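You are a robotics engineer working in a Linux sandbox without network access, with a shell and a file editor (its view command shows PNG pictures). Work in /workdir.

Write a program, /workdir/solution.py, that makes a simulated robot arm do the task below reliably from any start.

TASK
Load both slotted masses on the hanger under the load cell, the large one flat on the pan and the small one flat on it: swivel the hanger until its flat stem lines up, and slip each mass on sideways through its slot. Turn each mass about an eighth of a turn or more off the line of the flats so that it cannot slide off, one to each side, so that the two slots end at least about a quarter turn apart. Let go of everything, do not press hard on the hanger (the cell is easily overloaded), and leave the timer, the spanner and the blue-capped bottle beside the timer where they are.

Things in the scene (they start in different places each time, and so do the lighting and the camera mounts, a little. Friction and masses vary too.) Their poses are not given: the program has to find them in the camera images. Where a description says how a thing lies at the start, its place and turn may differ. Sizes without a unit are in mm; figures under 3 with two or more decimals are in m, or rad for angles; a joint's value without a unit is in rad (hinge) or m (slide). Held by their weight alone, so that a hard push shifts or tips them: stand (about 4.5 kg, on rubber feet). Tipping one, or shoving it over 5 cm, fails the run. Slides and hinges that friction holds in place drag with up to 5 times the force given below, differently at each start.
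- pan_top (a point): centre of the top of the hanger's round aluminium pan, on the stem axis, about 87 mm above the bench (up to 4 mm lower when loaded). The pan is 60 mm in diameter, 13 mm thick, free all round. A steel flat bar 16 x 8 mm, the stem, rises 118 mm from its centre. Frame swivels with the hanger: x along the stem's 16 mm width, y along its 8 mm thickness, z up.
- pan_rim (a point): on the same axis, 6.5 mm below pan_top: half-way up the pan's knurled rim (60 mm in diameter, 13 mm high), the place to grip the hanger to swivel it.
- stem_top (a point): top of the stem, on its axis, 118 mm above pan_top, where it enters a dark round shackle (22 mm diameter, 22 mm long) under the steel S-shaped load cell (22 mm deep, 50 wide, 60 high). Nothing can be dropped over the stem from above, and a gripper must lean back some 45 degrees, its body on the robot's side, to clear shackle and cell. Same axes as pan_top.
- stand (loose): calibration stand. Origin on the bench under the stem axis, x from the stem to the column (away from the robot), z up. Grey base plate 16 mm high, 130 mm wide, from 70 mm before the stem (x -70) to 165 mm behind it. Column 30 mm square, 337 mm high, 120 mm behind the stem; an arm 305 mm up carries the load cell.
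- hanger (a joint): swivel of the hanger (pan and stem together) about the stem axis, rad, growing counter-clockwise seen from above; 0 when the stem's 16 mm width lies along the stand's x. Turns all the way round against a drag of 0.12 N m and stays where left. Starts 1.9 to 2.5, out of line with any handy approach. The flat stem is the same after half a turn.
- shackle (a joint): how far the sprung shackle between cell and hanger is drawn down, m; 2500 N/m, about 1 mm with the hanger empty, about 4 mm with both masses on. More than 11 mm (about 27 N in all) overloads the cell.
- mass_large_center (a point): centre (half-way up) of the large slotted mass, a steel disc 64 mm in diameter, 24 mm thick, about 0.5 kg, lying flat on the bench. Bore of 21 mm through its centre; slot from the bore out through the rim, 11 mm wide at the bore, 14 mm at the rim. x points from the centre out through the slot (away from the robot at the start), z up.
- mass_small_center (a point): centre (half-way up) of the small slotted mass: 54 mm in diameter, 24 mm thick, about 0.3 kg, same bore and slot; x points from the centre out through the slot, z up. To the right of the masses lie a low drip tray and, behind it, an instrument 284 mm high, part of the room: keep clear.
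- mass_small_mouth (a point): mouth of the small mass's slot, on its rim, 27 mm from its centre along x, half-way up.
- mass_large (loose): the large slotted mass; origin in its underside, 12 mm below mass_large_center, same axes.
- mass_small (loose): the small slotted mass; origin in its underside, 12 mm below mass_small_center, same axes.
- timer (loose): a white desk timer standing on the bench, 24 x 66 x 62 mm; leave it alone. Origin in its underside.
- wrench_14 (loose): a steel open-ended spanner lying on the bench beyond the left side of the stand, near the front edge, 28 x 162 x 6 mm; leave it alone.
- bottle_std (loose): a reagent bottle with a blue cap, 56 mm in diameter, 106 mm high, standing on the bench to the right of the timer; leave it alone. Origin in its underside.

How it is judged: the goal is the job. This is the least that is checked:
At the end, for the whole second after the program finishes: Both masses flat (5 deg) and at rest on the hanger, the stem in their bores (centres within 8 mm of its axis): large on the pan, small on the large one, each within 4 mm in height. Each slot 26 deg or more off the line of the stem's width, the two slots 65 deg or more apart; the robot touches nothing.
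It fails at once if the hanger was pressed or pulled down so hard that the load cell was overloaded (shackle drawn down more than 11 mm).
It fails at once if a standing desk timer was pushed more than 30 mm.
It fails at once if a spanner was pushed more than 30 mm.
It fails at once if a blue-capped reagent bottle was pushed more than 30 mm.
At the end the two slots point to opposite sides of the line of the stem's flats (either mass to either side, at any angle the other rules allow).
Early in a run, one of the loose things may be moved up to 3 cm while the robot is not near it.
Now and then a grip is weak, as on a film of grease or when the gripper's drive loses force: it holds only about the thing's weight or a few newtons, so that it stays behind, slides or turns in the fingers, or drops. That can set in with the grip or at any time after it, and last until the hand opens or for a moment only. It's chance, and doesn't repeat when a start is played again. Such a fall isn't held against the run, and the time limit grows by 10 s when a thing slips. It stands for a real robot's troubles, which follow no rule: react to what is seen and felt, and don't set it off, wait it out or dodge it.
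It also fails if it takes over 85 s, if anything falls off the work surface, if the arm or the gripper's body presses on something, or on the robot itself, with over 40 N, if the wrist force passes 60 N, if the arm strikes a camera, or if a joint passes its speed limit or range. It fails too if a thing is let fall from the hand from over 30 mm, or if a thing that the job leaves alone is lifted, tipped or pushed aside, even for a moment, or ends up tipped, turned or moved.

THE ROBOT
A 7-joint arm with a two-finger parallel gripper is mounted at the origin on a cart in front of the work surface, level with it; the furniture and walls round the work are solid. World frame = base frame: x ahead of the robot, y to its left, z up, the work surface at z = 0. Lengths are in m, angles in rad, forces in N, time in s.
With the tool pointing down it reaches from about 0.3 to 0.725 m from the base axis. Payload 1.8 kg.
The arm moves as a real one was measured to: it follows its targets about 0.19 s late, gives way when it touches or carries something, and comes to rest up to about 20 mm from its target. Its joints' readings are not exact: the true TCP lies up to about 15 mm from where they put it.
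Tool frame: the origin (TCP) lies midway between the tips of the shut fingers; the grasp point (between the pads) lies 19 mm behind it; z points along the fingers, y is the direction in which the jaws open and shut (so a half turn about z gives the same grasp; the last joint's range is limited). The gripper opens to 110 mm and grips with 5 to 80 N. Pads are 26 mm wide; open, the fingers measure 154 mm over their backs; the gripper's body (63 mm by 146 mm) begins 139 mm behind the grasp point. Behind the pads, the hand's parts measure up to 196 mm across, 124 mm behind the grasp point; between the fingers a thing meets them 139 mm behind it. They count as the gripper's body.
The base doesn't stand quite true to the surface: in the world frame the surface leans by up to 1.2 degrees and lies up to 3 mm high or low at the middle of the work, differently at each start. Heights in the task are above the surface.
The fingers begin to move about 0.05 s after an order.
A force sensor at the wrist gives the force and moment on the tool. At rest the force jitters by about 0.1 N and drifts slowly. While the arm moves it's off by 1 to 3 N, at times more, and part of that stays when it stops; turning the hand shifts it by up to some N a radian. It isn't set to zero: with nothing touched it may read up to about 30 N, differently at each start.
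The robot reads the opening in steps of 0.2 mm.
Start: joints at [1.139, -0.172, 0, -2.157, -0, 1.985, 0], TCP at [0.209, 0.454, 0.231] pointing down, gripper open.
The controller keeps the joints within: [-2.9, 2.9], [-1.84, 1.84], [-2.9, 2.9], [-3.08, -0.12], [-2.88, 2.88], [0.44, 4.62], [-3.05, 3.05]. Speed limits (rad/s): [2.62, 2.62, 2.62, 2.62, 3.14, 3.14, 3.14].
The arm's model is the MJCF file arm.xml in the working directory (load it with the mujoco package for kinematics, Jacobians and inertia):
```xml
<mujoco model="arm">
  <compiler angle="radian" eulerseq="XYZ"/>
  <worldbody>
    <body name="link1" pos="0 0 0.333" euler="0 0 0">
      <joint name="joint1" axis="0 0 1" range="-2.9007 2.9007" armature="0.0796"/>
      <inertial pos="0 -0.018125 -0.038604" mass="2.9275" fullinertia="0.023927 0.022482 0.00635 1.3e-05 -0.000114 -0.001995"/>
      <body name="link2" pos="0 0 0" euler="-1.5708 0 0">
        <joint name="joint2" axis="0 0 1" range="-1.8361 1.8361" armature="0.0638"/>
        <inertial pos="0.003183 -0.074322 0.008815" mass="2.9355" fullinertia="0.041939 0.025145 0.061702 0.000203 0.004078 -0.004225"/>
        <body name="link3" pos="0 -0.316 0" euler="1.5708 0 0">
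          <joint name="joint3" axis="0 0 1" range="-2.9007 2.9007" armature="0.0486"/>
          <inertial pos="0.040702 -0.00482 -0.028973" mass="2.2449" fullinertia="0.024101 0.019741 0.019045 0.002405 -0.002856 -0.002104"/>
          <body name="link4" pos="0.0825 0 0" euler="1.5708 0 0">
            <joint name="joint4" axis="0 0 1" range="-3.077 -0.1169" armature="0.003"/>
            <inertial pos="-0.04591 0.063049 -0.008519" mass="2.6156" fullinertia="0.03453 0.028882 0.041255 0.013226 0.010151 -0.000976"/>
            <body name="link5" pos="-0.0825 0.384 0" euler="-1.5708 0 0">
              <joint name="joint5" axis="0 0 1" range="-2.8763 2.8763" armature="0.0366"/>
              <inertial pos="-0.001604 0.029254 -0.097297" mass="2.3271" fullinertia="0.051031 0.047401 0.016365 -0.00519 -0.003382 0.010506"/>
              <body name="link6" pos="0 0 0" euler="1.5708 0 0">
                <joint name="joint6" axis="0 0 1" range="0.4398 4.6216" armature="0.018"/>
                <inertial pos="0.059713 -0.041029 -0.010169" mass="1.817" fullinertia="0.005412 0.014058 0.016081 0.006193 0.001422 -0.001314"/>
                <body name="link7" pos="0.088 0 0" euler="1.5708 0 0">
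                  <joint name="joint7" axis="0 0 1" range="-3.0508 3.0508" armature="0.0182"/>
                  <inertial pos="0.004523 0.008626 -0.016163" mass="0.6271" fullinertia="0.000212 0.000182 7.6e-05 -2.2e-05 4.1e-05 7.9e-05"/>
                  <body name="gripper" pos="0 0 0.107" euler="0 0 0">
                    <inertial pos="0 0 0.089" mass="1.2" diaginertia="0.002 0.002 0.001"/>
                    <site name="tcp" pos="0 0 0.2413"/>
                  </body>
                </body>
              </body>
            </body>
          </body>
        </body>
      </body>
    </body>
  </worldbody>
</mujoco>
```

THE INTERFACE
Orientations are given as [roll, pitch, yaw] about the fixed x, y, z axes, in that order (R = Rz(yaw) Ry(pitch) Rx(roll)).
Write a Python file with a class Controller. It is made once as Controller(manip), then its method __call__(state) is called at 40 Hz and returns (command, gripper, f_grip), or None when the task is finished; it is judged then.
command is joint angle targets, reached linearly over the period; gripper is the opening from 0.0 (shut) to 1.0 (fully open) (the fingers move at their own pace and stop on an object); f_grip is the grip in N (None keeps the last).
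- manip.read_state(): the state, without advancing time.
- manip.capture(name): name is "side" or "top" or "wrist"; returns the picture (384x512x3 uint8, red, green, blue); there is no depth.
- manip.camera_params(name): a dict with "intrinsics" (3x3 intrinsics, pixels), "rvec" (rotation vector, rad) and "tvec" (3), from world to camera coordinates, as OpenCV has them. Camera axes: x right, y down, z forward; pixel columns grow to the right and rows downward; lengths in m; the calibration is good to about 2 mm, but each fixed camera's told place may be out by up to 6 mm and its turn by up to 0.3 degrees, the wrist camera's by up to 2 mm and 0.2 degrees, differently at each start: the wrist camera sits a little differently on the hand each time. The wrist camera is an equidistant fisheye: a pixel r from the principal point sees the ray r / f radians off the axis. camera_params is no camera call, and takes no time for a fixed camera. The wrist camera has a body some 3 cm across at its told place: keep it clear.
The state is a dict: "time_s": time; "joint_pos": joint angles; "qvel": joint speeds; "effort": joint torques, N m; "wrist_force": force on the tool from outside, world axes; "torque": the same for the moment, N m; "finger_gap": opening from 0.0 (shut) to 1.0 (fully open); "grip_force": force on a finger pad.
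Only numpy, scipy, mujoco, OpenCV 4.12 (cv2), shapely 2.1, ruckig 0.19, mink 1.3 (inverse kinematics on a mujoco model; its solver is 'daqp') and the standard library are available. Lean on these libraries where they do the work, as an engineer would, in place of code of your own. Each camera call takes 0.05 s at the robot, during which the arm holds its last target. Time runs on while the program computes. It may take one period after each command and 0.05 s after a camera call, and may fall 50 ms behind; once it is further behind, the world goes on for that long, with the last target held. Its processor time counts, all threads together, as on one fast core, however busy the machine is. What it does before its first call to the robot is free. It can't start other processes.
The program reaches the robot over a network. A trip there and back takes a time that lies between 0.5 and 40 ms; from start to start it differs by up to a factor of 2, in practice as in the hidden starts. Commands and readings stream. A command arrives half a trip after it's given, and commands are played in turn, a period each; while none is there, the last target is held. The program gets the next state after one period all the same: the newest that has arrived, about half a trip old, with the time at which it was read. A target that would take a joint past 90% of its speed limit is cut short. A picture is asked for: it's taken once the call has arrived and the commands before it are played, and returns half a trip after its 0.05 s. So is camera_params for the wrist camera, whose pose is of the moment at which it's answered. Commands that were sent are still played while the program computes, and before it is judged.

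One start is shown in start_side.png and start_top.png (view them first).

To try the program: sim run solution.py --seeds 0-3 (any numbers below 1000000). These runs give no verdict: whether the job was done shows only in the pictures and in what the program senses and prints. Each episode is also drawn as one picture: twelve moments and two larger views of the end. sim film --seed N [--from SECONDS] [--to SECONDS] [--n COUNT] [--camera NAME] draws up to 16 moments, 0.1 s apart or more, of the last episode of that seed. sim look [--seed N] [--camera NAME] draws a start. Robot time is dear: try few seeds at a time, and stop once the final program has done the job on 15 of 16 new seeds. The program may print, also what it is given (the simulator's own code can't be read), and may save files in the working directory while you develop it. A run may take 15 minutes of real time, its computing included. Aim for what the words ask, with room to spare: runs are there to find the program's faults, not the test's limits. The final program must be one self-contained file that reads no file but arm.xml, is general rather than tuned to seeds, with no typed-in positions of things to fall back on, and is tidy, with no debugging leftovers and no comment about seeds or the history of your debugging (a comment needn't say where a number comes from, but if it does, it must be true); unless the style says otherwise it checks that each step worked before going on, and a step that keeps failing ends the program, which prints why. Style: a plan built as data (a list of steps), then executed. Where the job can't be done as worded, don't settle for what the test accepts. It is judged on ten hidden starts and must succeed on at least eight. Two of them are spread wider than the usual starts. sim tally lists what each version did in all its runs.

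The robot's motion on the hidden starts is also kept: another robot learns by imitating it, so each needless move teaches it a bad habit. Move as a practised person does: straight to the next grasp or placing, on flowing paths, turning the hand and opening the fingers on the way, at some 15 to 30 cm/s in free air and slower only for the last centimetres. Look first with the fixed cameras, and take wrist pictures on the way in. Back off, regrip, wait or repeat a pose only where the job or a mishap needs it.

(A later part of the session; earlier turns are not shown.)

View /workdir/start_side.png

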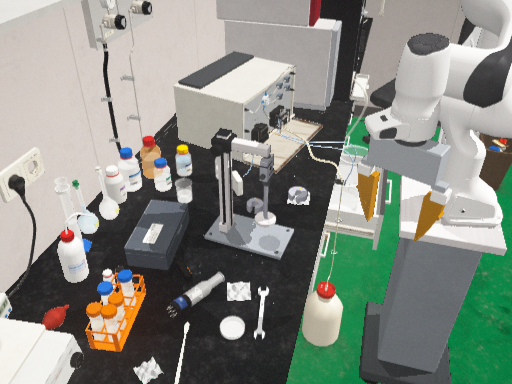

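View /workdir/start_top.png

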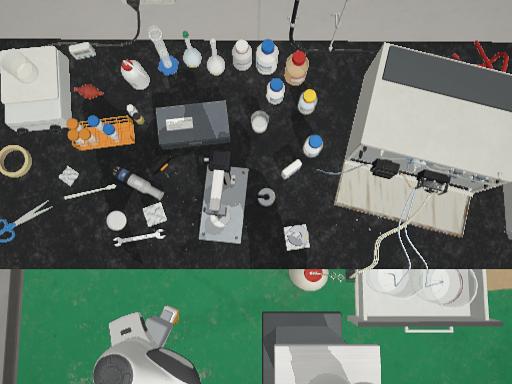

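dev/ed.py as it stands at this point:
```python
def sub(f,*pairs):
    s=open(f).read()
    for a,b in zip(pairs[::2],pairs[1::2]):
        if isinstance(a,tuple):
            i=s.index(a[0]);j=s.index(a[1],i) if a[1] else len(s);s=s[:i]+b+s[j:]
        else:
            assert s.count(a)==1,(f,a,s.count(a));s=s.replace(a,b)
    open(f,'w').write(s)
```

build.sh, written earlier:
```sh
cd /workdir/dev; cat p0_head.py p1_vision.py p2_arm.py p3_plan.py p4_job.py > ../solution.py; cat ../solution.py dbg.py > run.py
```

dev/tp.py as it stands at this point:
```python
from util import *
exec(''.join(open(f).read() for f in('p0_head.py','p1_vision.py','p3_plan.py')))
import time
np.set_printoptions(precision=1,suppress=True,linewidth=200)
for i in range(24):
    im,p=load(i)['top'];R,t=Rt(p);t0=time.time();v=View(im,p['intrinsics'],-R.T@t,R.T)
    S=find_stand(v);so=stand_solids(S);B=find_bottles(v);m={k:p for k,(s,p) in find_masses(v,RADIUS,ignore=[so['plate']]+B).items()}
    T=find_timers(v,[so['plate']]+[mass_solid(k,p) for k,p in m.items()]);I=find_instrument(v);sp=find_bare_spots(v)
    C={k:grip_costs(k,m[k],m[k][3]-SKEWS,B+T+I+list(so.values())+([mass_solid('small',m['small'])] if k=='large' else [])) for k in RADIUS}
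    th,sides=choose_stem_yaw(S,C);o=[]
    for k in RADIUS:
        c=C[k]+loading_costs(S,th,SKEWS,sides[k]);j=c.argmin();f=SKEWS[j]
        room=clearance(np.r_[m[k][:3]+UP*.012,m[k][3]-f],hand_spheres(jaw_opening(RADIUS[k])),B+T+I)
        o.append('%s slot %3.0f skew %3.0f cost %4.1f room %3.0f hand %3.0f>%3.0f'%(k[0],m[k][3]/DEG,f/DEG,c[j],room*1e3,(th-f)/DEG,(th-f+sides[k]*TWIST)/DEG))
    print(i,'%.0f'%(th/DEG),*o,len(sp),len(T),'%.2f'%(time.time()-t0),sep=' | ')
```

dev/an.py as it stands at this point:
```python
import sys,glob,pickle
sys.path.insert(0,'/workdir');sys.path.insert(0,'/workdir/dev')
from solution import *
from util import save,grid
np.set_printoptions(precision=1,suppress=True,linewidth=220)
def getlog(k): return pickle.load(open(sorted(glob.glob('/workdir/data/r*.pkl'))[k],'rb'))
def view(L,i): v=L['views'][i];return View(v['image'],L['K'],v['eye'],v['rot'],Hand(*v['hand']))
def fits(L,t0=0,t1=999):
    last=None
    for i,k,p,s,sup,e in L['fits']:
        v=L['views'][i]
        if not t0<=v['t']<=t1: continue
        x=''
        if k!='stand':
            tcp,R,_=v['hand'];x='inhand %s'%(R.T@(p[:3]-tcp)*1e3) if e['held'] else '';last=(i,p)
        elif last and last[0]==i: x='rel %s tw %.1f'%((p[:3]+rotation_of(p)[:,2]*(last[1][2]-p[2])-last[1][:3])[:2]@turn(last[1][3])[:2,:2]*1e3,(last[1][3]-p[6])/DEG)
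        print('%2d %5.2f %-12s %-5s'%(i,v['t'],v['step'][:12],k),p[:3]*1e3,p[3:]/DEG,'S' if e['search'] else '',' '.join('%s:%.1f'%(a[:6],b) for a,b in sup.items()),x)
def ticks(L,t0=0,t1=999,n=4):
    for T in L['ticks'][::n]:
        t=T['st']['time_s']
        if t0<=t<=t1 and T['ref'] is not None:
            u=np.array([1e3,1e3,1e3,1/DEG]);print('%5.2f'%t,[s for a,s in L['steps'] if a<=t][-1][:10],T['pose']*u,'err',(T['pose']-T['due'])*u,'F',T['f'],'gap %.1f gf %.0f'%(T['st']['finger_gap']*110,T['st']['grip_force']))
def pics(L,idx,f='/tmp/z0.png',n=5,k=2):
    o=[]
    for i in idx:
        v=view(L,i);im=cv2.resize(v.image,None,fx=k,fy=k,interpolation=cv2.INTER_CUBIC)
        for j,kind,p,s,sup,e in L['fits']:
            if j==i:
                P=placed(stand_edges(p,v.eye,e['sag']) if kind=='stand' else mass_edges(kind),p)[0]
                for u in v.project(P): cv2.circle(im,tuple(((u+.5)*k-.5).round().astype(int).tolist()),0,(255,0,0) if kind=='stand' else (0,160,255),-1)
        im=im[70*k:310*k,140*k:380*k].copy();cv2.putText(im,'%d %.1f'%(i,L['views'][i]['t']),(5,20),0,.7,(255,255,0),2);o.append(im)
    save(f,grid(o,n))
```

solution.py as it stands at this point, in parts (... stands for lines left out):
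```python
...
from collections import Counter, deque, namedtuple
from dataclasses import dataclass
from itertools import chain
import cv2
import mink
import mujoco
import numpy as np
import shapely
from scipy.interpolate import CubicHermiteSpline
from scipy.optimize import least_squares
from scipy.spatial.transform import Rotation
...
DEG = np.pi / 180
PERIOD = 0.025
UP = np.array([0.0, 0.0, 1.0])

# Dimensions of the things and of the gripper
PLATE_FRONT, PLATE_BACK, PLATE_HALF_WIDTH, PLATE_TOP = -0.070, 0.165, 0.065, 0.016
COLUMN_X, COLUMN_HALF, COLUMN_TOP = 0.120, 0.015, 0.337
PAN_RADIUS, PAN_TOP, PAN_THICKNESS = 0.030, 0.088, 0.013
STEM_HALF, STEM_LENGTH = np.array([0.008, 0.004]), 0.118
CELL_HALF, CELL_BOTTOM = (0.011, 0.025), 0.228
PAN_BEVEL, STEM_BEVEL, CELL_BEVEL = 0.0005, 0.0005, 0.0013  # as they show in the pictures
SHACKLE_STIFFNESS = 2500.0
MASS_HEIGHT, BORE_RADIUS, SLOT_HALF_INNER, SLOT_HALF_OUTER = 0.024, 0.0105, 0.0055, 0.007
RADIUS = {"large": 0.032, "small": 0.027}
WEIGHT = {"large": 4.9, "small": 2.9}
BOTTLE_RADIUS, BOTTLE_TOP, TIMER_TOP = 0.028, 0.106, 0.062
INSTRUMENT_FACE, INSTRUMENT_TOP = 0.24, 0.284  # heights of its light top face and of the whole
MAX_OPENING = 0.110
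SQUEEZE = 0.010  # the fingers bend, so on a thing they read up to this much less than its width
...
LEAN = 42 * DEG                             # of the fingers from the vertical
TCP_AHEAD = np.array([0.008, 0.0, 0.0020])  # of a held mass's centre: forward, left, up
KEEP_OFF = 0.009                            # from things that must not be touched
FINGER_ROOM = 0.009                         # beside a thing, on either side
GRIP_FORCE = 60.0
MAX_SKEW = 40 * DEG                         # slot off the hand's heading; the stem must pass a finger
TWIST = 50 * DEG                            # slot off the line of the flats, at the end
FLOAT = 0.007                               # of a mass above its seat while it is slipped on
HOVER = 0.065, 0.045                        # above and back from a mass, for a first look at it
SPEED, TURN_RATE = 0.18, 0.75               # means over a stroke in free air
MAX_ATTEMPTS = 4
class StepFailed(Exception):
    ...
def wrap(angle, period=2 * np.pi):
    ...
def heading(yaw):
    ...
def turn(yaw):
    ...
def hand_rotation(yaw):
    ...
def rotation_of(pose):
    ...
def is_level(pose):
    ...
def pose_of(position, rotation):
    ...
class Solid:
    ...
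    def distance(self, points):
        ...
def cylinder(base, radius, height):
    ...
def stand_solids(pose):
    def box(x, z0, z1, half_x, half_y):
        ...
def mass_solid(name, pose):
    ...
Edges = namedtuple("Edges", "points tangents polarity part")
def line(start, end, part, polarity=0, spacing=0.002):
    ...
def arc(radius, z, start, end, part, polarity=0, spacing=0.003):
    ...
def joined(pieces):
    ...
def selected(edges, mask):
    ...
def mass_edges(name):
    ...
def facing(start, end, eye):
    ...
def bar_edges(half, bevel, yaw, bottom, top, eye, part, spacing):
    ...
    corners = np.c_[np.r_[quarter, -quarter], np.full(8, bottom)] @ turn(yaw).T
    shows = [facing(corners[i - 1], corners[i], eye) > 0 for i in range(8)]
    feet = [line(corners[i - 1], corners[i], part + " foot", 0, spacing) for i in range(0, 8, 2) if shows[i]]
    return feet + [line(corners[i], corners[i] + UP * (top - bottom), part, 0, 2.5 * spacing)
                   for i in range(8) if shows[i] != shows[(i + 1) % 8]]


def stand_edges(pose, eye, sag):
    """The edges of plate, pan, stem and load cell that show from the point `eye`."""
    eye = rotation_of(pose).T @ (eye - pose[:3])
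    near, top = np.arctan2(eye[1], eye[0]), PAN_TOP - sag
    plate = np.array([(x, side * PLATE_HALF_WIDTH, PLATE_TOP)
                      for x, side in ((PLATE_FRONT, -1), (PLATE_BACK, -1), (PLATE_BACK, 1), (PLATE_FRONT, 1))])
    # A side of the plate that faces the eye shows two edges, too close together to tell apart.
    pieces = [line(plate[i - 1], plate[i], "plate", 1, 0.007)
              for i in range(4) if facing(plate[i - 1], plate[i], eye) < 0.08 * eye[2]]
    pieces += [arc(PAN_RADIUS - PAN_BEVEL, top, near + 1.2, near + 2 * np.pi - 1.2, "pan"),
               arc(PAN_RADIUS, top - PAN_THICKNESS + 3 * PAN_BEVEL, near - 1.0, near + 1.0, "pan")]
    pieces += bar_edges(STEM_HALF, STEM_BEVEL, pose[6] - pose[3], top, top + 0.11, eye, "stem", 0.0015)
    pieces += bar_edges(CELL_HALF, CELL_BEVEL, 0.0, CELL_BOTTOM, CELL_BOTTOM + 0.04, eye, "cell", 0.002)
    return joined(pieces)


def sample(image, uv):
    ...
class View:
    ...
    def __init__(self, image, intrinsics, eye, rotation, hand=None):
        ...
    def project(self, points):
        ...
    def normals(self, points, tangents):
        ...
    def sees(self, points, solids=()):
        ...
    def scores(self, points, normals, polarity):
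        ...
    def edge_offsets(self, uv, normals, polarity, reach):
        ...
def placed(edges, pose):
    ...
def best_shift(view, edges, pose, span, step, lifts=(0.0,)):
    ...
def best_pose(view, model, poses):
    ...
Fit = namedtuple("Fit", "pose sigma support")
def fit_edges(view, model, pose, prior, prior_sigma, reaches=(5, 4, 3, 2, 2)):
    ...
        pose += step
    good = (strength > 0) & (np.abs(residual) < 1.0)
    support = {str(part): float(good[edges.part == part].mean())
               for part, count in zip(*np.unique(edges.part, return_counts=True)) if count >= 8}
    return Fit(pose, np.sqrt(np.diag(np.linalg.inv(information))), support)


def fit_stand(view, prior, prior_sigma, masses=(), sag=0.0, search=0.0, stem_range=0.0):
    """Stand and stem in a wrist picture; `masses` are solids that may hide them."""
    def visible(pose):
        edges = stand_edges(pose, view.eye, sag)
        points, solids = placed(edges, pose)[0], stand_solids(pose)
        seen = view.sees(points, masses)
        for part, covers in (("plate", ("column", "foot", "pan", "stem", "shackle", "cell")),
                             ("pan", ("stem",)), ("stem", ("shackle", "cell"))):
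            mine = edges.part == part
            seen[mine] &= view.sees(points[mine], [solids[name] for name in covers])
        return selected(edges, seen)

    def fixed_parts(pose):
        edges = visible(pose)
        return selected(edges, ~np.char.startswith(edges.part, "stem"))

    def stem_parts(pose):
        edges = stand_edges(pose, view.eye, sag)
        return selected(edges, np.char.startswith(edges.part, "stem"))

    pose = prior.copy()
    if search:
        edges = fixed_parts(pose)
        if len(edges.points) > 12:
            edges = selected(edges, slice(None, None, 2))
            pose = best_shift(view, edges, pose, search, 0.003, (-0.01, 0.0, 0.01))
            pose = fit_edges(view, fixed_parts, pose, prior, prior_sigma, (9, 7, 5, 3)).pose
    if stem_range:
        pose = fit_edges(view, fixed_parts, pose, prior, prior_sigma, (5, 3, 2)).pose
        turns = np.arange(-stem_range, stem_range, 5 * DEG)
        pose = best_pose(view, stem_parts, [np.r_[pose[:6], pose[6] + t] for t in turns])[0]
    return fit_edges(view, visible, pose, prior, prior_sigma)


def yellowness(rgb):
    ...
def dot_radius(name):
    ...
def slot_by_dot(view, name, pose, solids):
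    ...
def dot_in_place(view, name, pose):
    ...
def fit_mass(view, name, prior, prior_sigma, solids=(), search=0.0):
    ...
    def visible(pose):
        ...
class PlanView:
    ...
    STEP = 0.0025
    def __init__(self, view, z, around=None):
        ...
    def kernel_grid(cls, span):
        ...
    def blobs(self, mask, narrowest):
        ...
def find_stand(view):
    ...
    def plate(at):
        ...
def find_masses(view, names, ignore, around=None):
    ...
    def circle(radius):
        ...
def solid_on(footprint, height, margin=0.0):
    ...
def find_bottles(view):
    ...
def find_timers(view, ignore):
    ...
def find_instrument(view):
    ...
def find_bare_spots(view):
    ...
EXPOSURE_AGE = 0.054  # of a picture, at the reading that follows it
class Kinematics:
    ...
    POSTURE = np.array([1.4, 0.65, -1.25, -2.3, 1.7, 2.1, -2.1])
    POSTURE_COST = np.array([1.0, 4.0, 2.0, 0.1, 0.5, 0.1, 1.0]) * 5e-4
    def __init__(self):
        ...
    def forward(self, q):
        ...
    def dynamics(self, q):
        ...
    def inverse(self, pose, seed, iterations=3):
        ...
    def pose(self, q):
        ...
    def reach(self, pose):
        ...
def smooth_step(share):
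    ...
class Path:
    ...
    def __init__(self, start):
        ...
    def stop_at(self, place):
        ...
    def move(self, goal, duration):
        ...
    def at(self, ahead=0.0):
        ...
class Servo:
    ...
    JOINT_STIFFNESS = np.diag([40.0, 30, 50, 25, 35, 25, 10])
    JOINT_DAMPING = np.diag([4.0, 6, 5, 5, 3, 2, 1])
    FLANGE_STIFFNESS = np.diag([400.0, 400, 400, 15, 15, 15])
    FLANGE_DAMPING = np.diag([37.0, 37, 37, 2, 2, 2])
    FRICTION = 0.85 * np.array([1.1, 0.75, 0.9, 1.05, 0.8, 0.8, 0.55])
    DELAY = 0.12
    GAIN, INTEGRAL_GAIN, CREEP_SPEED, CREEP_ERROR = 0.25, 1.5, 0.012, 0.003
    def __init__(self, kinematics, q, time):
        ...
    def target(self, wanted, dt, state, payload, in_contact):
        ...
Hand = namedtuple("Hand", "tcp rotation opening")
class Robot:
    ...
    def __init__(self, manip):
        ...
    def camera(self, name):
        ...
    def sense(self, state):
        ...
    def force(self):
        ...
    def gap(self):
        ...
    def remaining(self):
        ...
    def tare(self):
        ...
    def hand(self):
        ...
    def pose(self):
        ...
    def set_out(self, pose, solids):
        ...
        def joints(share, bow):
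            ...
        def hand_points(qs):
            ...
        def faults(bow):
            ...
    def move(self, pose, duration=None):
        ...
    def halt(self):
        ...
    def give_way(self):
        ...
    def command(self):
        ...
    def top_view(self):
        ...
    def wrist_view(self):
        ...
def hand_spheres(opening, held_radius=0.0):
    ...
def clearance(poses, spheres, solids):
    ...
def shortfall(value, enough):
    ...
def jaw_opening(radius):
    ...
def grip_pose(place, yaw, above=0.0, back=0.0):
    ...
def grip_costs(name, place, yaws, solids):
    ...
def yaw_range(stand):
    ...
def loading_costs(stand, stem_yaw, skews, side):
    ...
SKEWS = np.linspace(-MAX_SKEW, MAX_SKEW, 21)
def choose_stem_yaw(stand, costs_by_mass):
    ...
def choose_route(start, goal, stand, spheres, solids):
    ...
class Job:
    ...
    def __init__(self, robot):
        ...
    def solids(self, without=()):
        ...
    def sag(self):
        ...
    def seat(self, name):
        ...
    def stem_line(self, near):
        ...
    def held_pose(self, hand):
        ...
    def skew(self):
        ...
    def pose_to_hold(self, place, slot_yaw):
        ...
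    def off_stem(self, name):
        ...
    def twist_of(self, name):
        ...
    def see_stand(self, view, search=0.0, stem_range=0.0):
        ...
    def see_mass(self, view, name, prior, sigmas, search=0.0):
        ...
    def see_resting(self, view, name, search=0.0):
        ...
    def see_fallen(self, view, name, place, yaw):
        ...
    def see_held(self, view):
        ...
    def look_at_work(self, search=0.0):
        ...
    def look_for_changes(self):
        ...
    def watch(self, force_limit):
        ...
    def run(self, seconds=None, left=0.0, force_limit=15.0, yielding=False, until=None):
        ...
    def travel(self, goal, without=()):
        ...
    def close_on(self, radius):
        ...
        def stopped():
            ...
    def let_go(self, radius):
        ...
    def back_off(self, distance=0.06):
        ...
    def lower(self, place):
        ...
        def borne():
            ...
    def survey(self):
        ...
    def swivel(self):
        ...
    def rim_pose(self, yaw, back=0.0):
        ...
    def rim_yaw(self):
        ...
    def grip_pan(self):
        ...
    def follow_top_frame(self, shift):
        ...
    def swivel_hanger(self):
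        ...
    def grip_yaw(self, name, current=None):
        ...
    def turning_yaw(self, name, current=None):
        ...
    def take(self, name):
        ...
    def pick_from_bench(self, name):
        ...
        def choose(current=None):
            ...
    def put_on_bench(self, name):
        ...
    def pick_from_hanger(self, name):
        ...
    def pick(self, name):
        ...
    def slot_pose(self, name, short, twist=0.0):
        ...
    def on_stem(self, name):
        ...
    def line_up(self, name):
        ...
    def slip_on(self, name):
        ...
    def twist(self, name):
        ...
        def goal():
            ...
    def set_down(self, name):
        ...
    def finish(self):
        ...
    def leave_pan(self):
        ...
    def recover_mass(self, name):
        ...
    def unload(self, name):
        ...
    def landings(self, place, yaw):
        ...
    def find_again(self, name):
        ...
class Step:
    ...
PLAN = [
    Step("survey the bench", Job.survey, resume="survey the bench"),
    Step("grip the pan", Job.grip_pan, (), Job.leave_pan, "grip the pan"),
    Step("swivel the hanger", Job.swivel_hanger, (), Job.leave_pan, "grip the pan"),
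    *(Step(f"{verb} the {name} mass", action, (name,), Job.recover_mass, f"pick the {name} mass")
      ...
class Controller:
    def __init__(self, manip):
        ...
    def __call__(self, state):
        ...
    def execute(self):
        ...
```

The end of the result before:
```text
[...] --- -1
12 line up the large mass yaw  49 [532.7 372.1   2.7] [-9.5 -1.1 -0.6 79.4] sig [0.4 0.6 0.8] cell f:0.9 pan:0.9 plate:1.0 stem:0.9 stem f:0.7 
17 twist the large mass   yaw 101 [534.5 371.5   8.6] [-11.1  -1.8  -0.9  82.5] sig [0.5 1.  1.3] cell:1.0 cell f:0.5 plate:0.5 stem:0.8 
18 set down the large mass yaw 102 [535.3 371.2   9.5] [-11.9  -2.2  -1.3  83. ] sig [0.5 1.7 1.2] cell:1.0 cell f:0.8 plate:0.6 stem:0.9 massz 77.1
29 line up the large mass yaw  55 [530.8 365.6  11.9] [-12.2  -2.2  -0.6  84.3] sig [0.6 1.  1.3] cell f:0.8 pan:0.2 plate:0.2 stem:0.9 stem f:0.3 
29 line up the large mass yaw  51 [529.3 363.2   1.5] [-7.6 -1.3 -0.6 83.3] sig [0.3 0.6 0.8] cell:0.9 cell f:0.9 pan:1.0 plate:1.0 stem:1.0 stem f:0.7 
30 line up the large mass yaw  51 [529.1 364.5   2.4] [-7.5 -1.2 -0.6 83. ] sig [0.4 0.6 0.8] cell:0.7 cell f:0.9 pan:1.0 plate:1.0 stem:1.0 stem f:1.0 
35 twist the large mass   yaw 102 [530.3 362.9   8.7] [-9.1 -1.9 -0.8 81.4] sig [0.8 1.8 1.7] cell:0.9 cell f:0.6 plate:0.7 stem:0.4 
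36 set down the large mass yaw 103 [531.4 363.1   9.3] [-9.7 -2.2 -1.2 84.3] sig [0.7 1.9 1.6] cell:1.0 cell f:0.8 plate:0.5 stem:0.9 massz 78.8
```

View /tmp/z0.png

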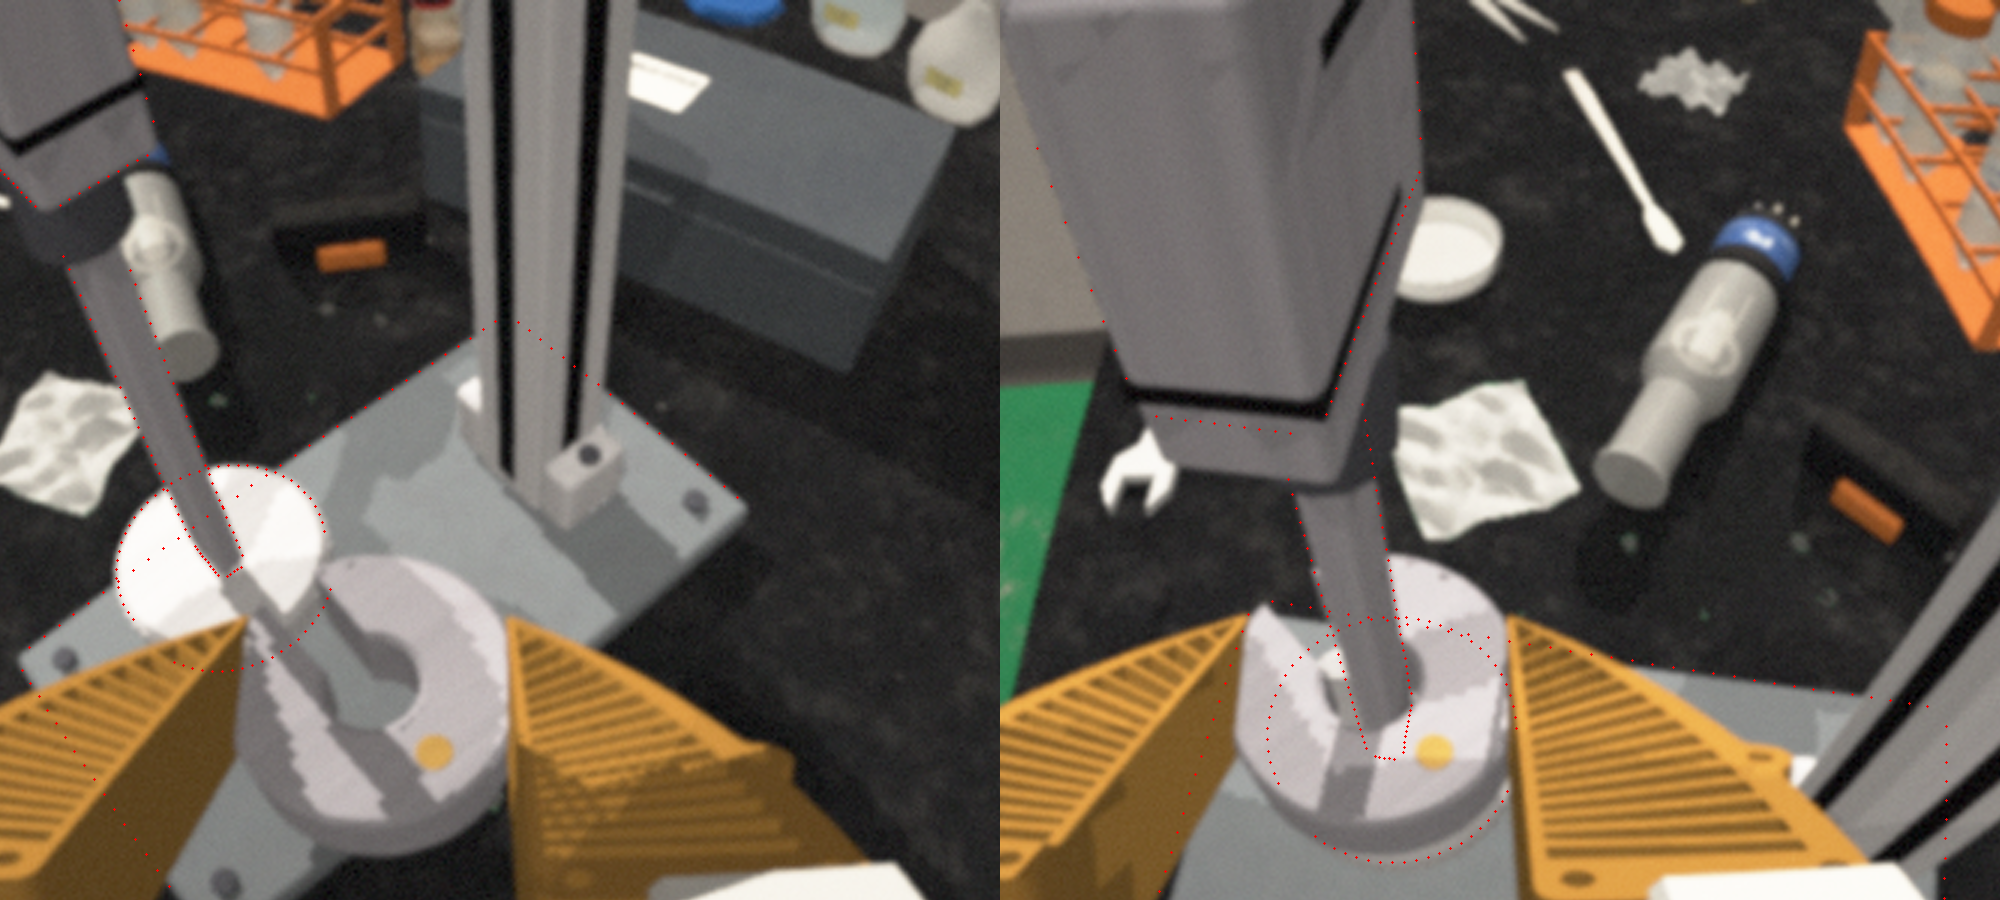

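```bash
cd /workdir/dev; python -c "
from an import *
o=[]
for kk,i in ((-5,26),(-3,32),(-4,30),(-2,3),(-11,25),(-10,15)):
    L=getlog(kk)
    v=view(L,i);k=2;im=cv2.resize(v.image,None,fx=k,fy=k,interpolation=cv2.INTER_CUBIC)
    for j,kind,p,s,sup,e in L['fits']:
        if j==i and kind=='stand':
            print(rotation_of(p).T@(v.eye-p[:3])*1e3)
            for u in v.project(placed(stand_edges(p,v.eye,e['sag']),p)[0]): cv2.circle(im,tuple(((u+.5)*k-.5).round().astype(int).tolist()),1,(255,0,0),-1)
    o.append(im[:640,200:860])
save('/tmp/z0.png',grid(o,3))"
```

View /tmp/z0.png

```text
[ 37.1 -81.9 339.6]
[ 43.6 -83.8 330.9]
[ 40.7 -86.3 333. ]
[-31.2 -84.1 282.3]
[-58.9 -64.6 335.8]
[ 29.1 -91.5 311.7]
```

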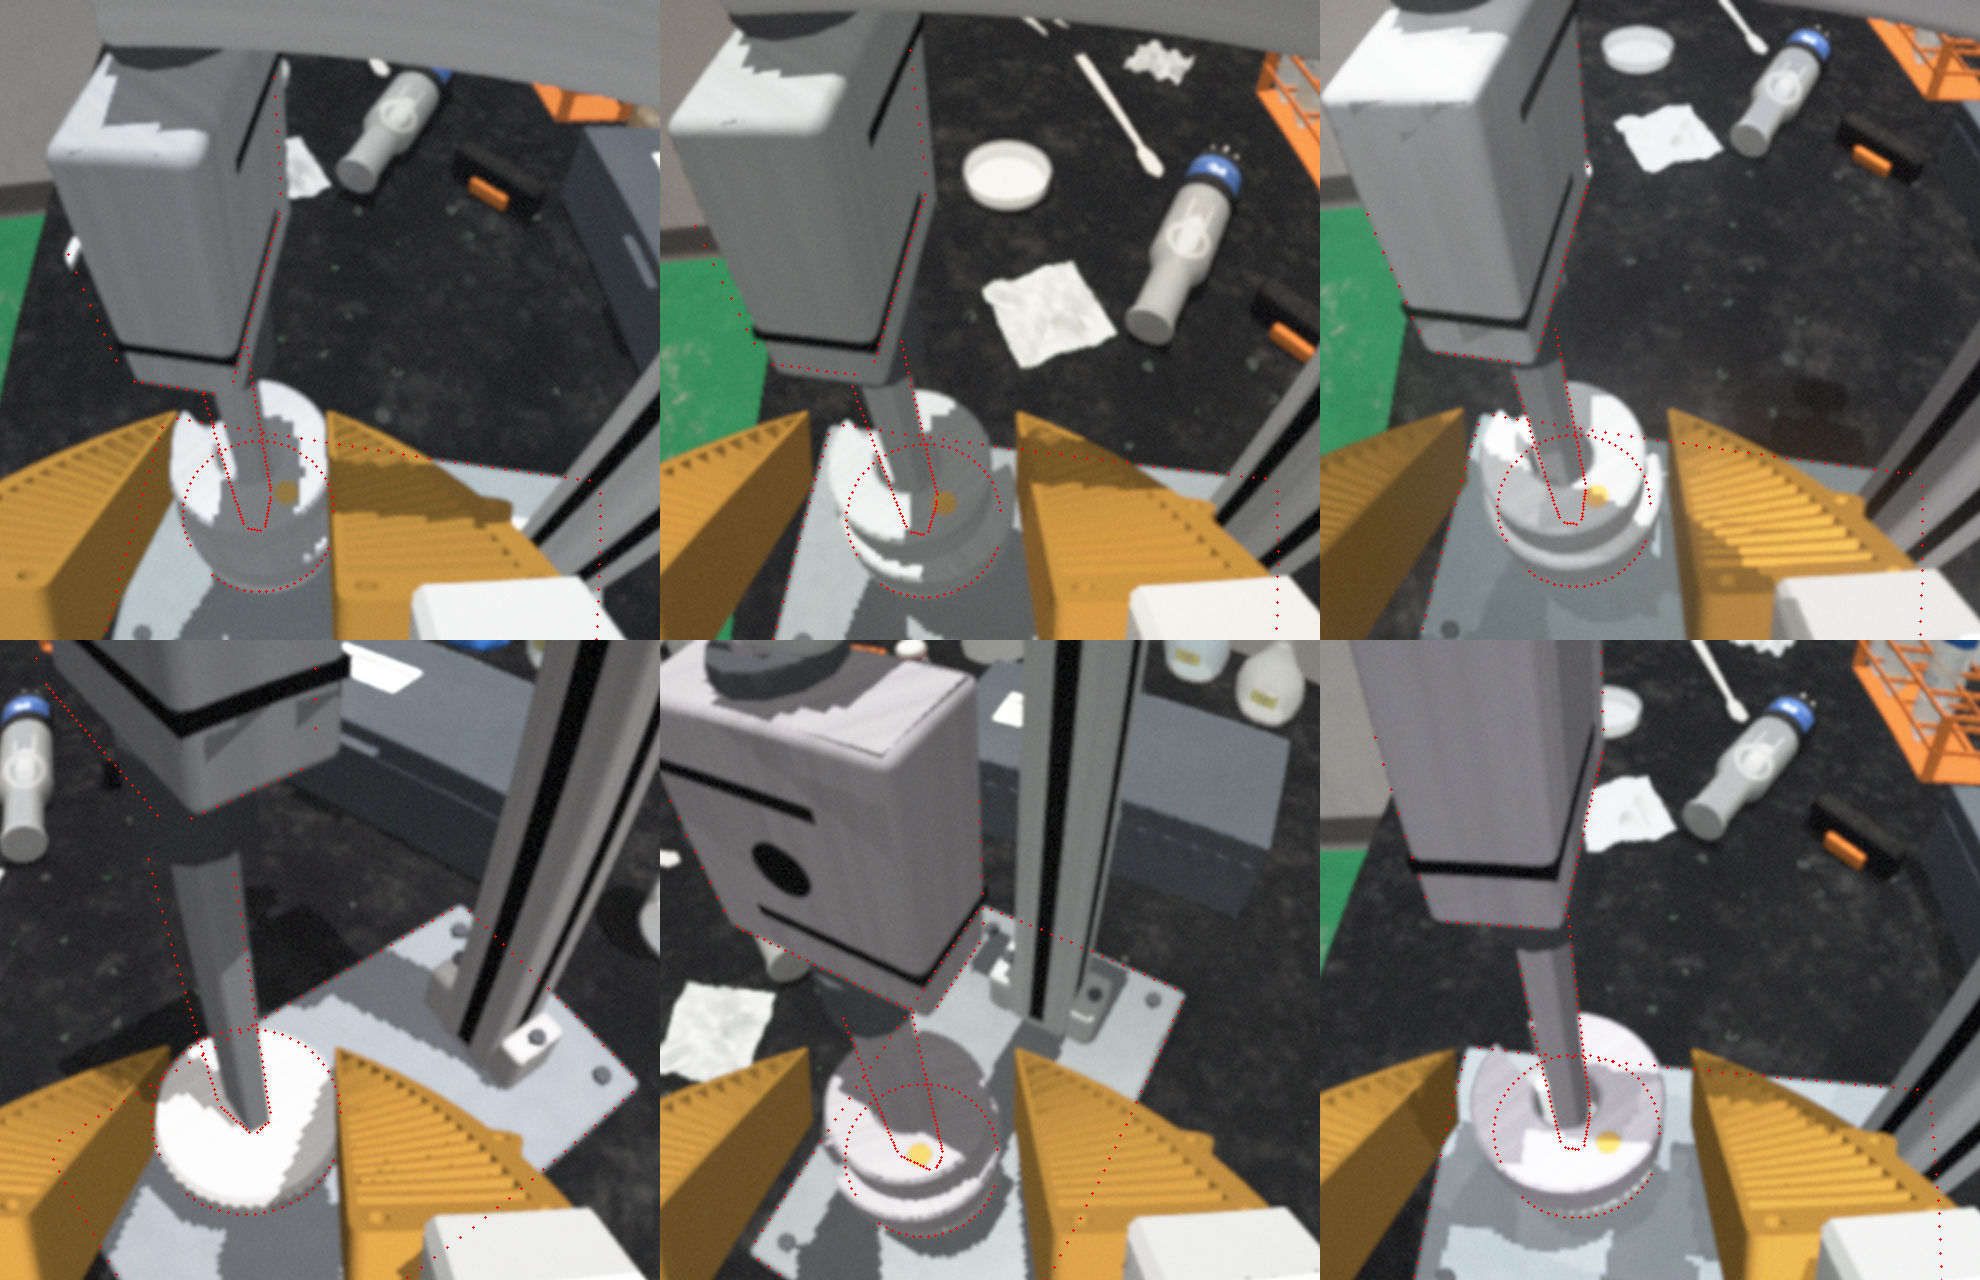

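```bash
cd /workdir/dev; cat > st2.py <<'E'
from an import *
prof=[];wide=[]
for k in range(-11,-1):
    L=getlog(k)
    for i,kind,p,s,sup,e in L['fits']:
        if kind!='stand' or sup.get('cell',0)<.85 or sup.get('cell foot',0)<.9 or sup.get('stem',0)<.85 or sup.get('plate',0)<.9: continue
        v=view(L,i);R=rotation_of(p);eye=R.T@(v.eye-p[:3])
        z=np.arange(.222,.292,.00025)
        if eye[1]<-.06:
            P=np.stack(np.meshgrid(np.arange(-.014,.014,.00025),[-.025],z),-1)[0];g=sample(v.grey,v.project(p[:3]+P@R.T));
            if v.sees(p[:3]+P[56,[0,120]]@R.T).all(): prof.append(g/np.median(g[30:80,80:120]))
        if eye[0]<-.05:
            P=np.stack(np.meshgrid([-.011],np.arange(-.028,.028,.00025),z),-1)[:,0];g=sample(v.grey,v.project(p[:3]+P@R.T));
            if v.sees(p[:3]+P[112,[0,120]]@R.T).all(): wide.append(g/np.median(g[30:200,80:120]))
print(len(prof),len(wide))
a=np.median(prof,0);b=np.median(wide,0)
np.set_printoptions(precision=2)
for j in range(0,100,2): print('%.1f'%(z[j]*1e3),'%.2f %.2f'%(a[30:80,j].mean(),b[30:120,j].mean()))
im=np.hstack([a.T[::-1],b.T[::-1]]);save('/tmp/z0.png',cv2.resize(np.dstack([np.clip(im*160,0,255).astype(np.uint8)]*3),None,fx=3,fy=3))
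E
python st2.py
```

View /tmp/z0.png

```text
46 5
222.0 0.42 0.47
222.5 0.43 0.47
223.0 0.43 0.48
223.5 0.43 0.49
224.0 0.42 0.49
224.5 0.42 0.50
225.0 0.42 0.50
225.5 0.42 0.51
226.0 0.42 0.54
226.5 0.44 0.57
227.0 0.49 0.61
227.5 0.58 0.68
228.0 0.72 0.75
228.5 0.85 0.83
229.0 0.95 0.89
229.5 0.99 0.94
230.0 1.00 0.97
230.5 1.00 0.98
231.0 1.00 0.99
231.5 1.00 0.99
232.0 1.00 0.99
232.5 1.00 0.99
233.0 1.00 0.99
233.5 1.00 0.99
234.0 1.00 0.99
234.5 1.00 0.99
235.0 1.00 0.99
235.5 1.00 0.99
236.0 1.00 0.99
236.5 0.99 0.98
237.0 0.99 0.96
237.5 0.98 0.92
238.0 0.94 0.83
238.5 0.83 0.70
239.0 0.65 0.54
239.5 0.40 0.40
240.0 0.24 0.32
240.5 0.17 0.31
241.0 0.20 0.39
241.5 0.35 0.54
242.0 0.58 0.72
242.5 0.81 0.86
243.0 0.94 0.94
243.5 0.99 0.98
244.0 1.00 1.00
244.5 1.00 1.00
245.0 1.00 1.00
245.5 1.01 1.00
246.0 1.00 1.01
246.5 1.00 1.01
```

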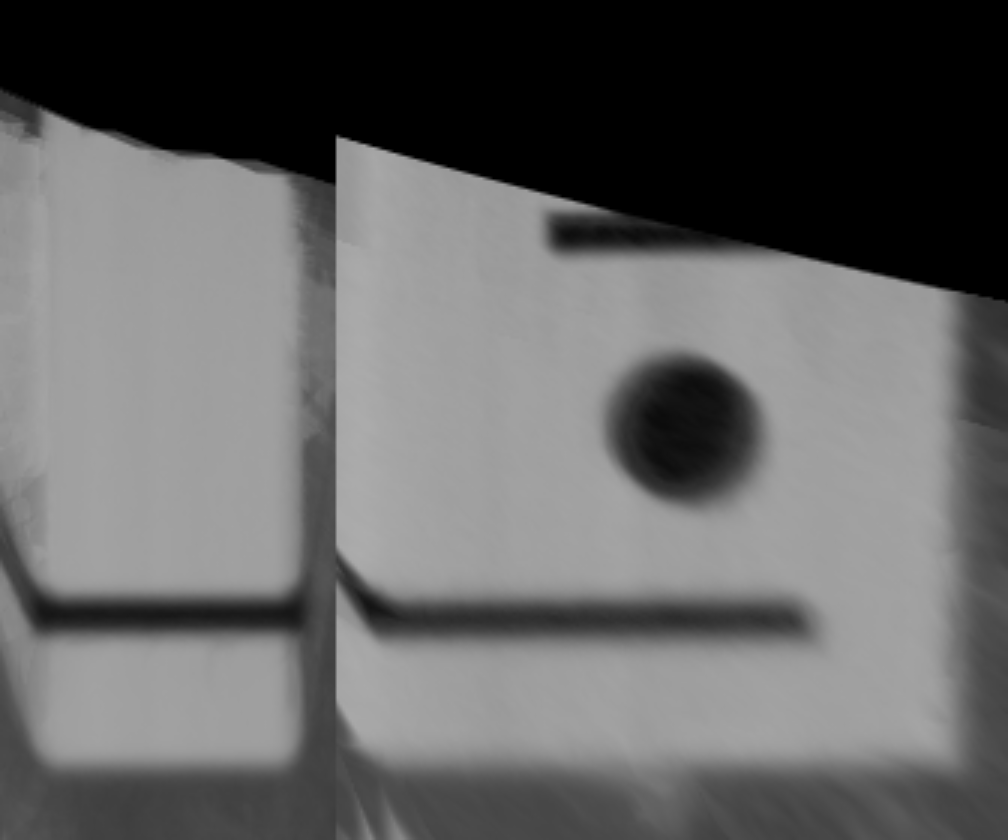

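```bash
cd /workdir/dev; cp ../solution.py old_sol.py; python - <<'E'
from ed import sub
sub('p0_head.py',"CELL_HALF, CELL_BOTTOM = (0.011, 0.025), 0.228\n","CELL_HALF, CELL_BOTTOM = (0.011, 0.025), 0.228\nSLIT_HEIGHTS, SLIT_END = (0.2391, 0.2419), 0.009  # the cell's lower slit, cut in from its right\n")
sub('p1_vision.py','''def stand_edges(pose''','''def slit_edges(eye):
    """Both edges of the dark slit in the load cell, on the faces that show."""
    x, y = CELL_HALF
    inset = 2 * CELL_BEVEL
    faces = np.array([[(-x, SLIT_END), (-x, inset - y)], [(inset - x, -y), (x - inset, -y)],
                      [(x, inset - y), (x, SLIT_END)]])
    return [line(*np.c_[face, (z, z)], "slit", polarity, 0.003)
            for face in faces if facing(*np.c_[face, (0, 0)], eye) > 0.01
            for z, polarity in zip(SLIT_HEIGHTS, (-1, 1))]


def stand_edges(pose''',
'''"cell", 0.002)
    return joined(pieces)''','''"cell", 0.002)
    return joined(pieces + slit_edges(eye))''',
'''    pose = prior.copy()
    if search:
        edges = fixed_parts''','''    def sure_parts(pose):
        edges = visible(pose)
        return selected(edges, (edges.polarity != 0) | (edges.part == "pan"))

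    pose = prior.copy()
    if search:
        edges = fixed_parts''',
'''            pose = fit_edges(view, fixed_parts, pose, prior, prior_sigma, (9, 7, 5, 3)).pose
    if stem_range:
        pose = fit_edges(view, fixed_parts, pose, prior, prior_sigma, (5, 3, 2)).pose
''','''    pose = fit_edges(view, sure_parts, pose, prior, prior_sigma, (9, 7, 5, 3)).pose
    if stem_range:
        pose = fit_edges(view, fixed_parts, pose, prior, prior_sigma, (4, 3, 2)).pose
''','''    return fit_edges(view, visible, pose, prior, prior_sigma)
''','''    return fit_edges(view, visible, pose, prior, prior_sigma, (4, 3, 2, 2))
''')
E
sh build.sh 2>/dev/null || (cd ..; sh dev/build.sh)
cat > st3.py <<'E'
from an import *
import old_sol,solution,time,sys
rng=np.random.default_rng(0)
mods={'old':old_sol,'new':solution}
if len(sys.argv)>1: mods={'new':solution}
res={m:[] for m in mods};T={m:[] for m in mods}
files=sorted(glob.glob('/workdir/data/r*.pkl'))
for k in range(-int(sys.argv[1]) if len(sys.argv)>1 else -11,0):
    L=getlog(k)
    for i,kind,p,s,sup,e in L['fits']:
        if kind!='stand' or (L['views'][i]['step'][:4]=='slip' and i%2): continue
        v=view(L,i);ms=[mass_solid(*m) for m in e['masses'].items()]
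        if sup.get('plate',0)<.3: continue
        D=[np.zeros(7)]+[np.r_[rng.normal(0,.002,3),rng.normal(0,.004,3),0] for _ in range(4)]
        for m,M in mods.items():
            out=[]
            for d in D:
                t=time.process_time();f=M.fit_stand(v,e['prior']+d,e['sig'],ms,e['sag'],e['search'],e['stem_range']);T[m].append(time.process_time()-t)
                out.append(np.r_[f.pose[:3]+rotation_of(f.pose)[:,2]*.1,f.pose[6],np.mean([f.support[q] for q in('plate','pan','cell') if q in f.support])])
            out=np.array(out);dev=np.abs(out-np.median(out,0));res[m].append(np.r_[dev[:,:2].max()*1e3,dev[:,2].max()*1e3,dev[:,3].max()/DEG,out[:,4].min()])
            if m=='new' and (res[m][-1][:3]>(1.5,2.5,5)).any(): print(k,i,L['views'][i]['step'],res[m][-1],out[:,2]*1e3,out[:,3]/DEG,out[:,4])
for m in mods:
    r=np.array(res[m]);print(m,len(r),'bad',(r[:,:3]>(1.5,2.5,5)).sum(0),'lowsup',(r[:,3]<.6).sum(),'ms',np.percentile(T[m],[50,95])*1e3)
E
OMP_NUM_THREADS=1 python st3.py
```

```text
-11 10 slip on the large mass [2.1 1.2 0.2 0.6] [98.4 98.5 97.3 98.4 99.3] [92.6 92.6 92.4 92.6 92.4] [0.9 0.9 0.7 0.9 0.6]
-11 24 twist the small mass [2.4 1.2 0.2 0.5] [100.8 100.8 100.6 100.8  99.5] [95.6 95.5 95.7 95.5 95.9] [0.9 0.9 0.9 0.9 0.5]
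-11 25 set down the small mass [1.5 0.1 0.4 0.5] [100.9 100.9 100.9 100.9 100.9] [95.  95.1 94.9 95.1 95.5] [1.  1.  1.  1.  0.5]
-10 1 grip the pan [1.6 1.6 7.7 0.6] [101.4 100.1 101.3  98.6  99. ] [139.7 140.6 140.  132.3 142.2] [0.6 0.7 0.6 0.7 0.7]
-10 3 swivel the hanger [ 2.3  4.8 11.8  0.6] [105.1 100.4 104.2 105.2 105.2] [82.6 70.7 82.6 82.5 82.4] [0.7 0.8 0.6 0.6 0.6]
-10 10 slip on the large mass [1.7 1.7 0.1 0.6] [104.1 102.1 104.2 103.8 103.6] [82.7 82.8 82.7 82.7 82.8] [0.9 0.6 0.9 0.9 0.9]
-10 25 twist the small mass [3.2 0.5 2.9 0.5] [105.7 105.3 105.9 105.7 105.8] [82.6 85.5 82.3 82.6 82.7] [0.9 0.5 0.9 0.9 0.9]
-9 1 grip the pan [2.5 2.3 1.6 0.6] [102.1  99.8  99.9 102.1 102.1] [116.2 117.8 117.7 116.3 116.2] [0.8 0.6 0.7 0.8 0.8]
-9 10 slip on the large mass [1.7 1.5 0.2 0.5] [104.3 103.  102.8 104.3 104.5] [79.3 79.  79.1 79.2 79.2] [0.9 0.5 0.5 0.9 0.9]
-9 19 line up the small mass [2.  0.6 0.6 0.6] [101.2 100.9 101.8 101.2 101.2] [84.4 84.4 85.  84.4 84.4] [0.9 1.  0.6 0.9 0.9]
-9 24 twist the small mass [2.3 2.  1.9 0.5] [106.  104.  103.9 103.  106. ] [81.9 84.9 85.1 83.6 81.6] [0.9 0.5 0.5 0.5 0.9]
-8 2 grip the pan [3.1 3.3 0.6 0.7] [ 99.8  99.8 103.1  99.8  99.8] [103.3 103.3 102.7 103.2 103.3] [0.7 0.7 0.9 0.7 0.7]
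-8 3 swivel the hanger [ 1.5  1.5 11.4  0.7] [102.2 103.8 102.4 102.5 102.4] [84.3 72.7 84.1 84.1 84.1] [0.8 0.7 0.8 0.8 0.8]
-8 18 twist the large mass [2.3 2.1 4.4 0.6] [105.3 105.4 103.3 105.3 103.5] [84.4 84.4 88.5 84.5 88.9] [0.9 0.9 0.6 0.9 0.6]
-8 28 slip on the small mass [1.6 1.4 0.5 0.4] [105.6 105.7 104.1 105.5 105.5] [82.2 82.2 82.8 82.3 82.2] [0.9 0.9 0.4 0.9 0.9]
-8 30 twist the small mass [2.7 0.4 2.1 0.3] [101.5 101.8 101.1 101.5 101.3] [90.4 90.3 90.2 90.3 88.2] [0.6 0.7 0.7 0.6 0.3]
-7 14 set down the large mass [1.5 0.4 0.4 0.7] [104.4 104.  104.4 104.4 104.5] [80.5 80.9 80.5 80.5 80.3] [1.  0.7 1.  1.  1. ]
-7 20 slip on the small mass [1.9 2.2 0.2 0.6] [101.7 102.2  99.6 101.7 100.3] [81.3 81.2 81.  81.2 81.1] [1.  1.  0.6 1.  0.6]
-7 22 slip on the small mass [3.3 2.7 0.3 0.4] [103.  103.  101.4 103.1 100.3] [80.6 80.7 80.9 80.7 80.9] [0.9 0.9 0.4 0.9 0.4]
-7 25 set down the small mass [4.1 0.3 0.4 0.3] [100.3 100.4 100.4 100.  100.3] [84.7 84.2 84.7 84.5 84.6] [0.9 0.3 0.9 0.9 0.9]
-6 3 swivel the hanger [ 1.7  0.9 26.8  0.7] [104.2 103.3 104.3 104.2 104.4] [ 85.2 112.1  85.2  85.3  85.1] [0.7 0.7 0.7 0.7 0.7]
-6 14 slip on the large mass [1.8 2.  0.3 0.6] [104.7 104.8 102.8 104.9 104.5] [86.1 86.1 85.8 86.2 86.2] [0.9 0.9 0.6 0.9 0.9]
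-6 18 twist the large mass [5.6 1.2 1.1 0.5] [101.8 103.5 102.3 103.3 101.9] [90.8 92.  91.  90.7 90.9] [0.9 0.8 0.9 0.5 0.9]
-6 29 twist the small mass [4.  1.1 3.8 0.4] [106.  106.  106.1 104.9 106. ] [87.5 87.4 87.1 91.2 87.5] [0.9 0.9 0.9 0.4 0.9]
-5 1 grip the pan [ 0.9  0.9 16.3  0.8] [101.6 100.6 101.5 101.3 101.6] [123.9 107.6 124.  108.1 124. ] [0.9 0.8 0.9 0.9 0.9]
-5 14 twist the large mass [3.8 2.2 3.2 0.4] [104.9 104.8 104.9 102.6 104.8] [79.2 79.3 79.2 82.5 79.4] [0.9 0.9 0.9 0.4 0.9]
-5 15 set down the large mass [3.2 1.1 0.7 0.6] [104.8 104.7 103.6 104.8 104.9] [78.6 78.7 79.3 78.6 78.5] [1.  1.  0.6 1.  1. ]
-5 26 twist the small mass [2.7 1.2 2.7 0.5] [102.6 102.5 103.8 102.5 102.7] [85.3 85.1 82.4 85.1 85.2] [0.8 0.8 0.5 0.8 0.8]
-4 1 grip the pan [3.4 3.3 2.  0.7] [92.  95.3 95.3 95.3 95.2] [117.6 115.5 115.5 115.6 115.7] [0.7 0.8 0.8 0.8 0.8]
-4 13 twist the large mass [3.5 4.6 1.2 0.3] [98.7 98.5 98.7 94.  98.6] [77.1 77.7 77.  78.6 77.5] [1.  1.  1.  0.3 0.7]
-4 29 twist the small mass [1.3 0.5 6.6 0.8] [96.8 96.9 97.  96.3 96.6] [75.8 75.7 75.8 75.4 82.4] [0.8 0.8 0.9 0.8 0.9]
-3 3 swivel the hanger [ 2.9  3.2 57.4  0.5] [102.6 102.7 102.5  99.4 102.6] [ 77.5  77.3  77.6 134.9  77.5] [0.7 0.7 0.7 0.5 0.7]
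-3 19 twist the large mass [3.3 1.6 2.1 0.4] [104.8 104.7 104.7 105.  103.1] [79.7 79.9 79.7 79.5 81.8] [0.9 0.9 0.9 0.9 0.4]
-3 28 slip on the small mass [5.1 1.2 0.4 0.5] [102.9 102.7 101.5 102.8 102.7] [78.5 78.  78.  78.4 78.5] [0.9 0.5 0.5 0.9 0.9]
-2 1 grip the pan [ 2.2  0.5 26.6  0.7] [101.1 101.6 101.1 100.6 101.2] [118.5  91.8 118.5 102.2 118.6] [0.9 0.7 0.9 0.8 0.9]
-2 2 grip the pan [3.5 3.4 1.6 0.8] [ 98.6 102.3  98.8 102.2  98.8] [120.6 118.8 120.4 118.9 120.4] [0.8 0.8 0.8 0.8 0.8]
-2 3 swivel the hanger [1.5 2.3 0.6 0.6] [103.8 103.8 101.4 103.7 103.7] [74.9 75.  74.3 75.2 75.2] [0.8 0.8 0.6 0.8 0.8]
-2 4 grip the pan [6.9 6.3 5.6 0.6] [101.  101.  101.1  94.7 101.1] [83.  83.1 77.4 84.8 77.4] [0.7 0.7 0.9 0.6 0.9]
-2 6 grip the pan [2.7 2.7 0.7 0.7] [102.2 102.2  99.5 102.  102.4] [77.3 77.2 76.6 77.3 77.5] [0.8 0.9 0.7 0.9 0.8]
-2 7 swivel the hanger [ 1.9  3.5 16.7  0.6] [ 99.3  99.3 103.1 102.9 103.2] [76.4 76.6 78.  94.7 94.5] [0.7 0.8 0.8 0.6 0.7]
-2 16 slip on the large mass [1.6 2.2 0.5 0.7] [104.8 104.9 104.7 102.7 104.9] [75.6 75.5 75.7 76.1 75.5] [0.9 0.9 0.9 0.7 1. ]
-2 34 set down the small mass [2.6 0.4 1.1 0.6] [105.4 105.  105.5 105.4 105.3] [75.1 76.4 75.2 75.3 75.3] [1.  0.6 1.  1.  1. ]
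-1 1 grip the pan [4.8 4.8 9.2 0.7] [101.1 101.1 101.2 101.1  96.3] [118.3 118.3 118.  118.  127.5] [0.9 0.8 0.9 0.9 0.7]
-1 18 set down the large mass [1.4 4.2 1.8 0.4] [101.4 101.4 104.6 105.6 101.4] [83.8 83.9 82.  83.4 83.9] [0.8 0.8 0.4 0.7 0.8]
-1 32 slip on the large mass [2.6 0.8 0.5 0.6] [102.9 102.9 103.7 102.9 103.3] [83.5 83.4 82.9 83.5 82.8] [1.  1.  0.6 1.  0.6]
-1 35 twist the large mass [7.2 2.7 4.1 0.6] [101.9 104.7 102.1 102.  102. ] [86.6 82.5 86.7 86.4 86.7] [1.  0.6 0.9 0.8 0.8]
-1 37 RECOVER set down the large mass [2.  2.9 1.3 0.6] [101.4 101.2 104.3 101.6 101.3] [85.6 85.5 84.3 84.4 85.6] [1.  0.8 0.6 0.8 0.8]
old 169 bad [89 52 28] lowsup 68 ms [ 9.9 71.7]
new 169 bad [43 14 11] lowsup 34 ms [19.2 82.4]
```

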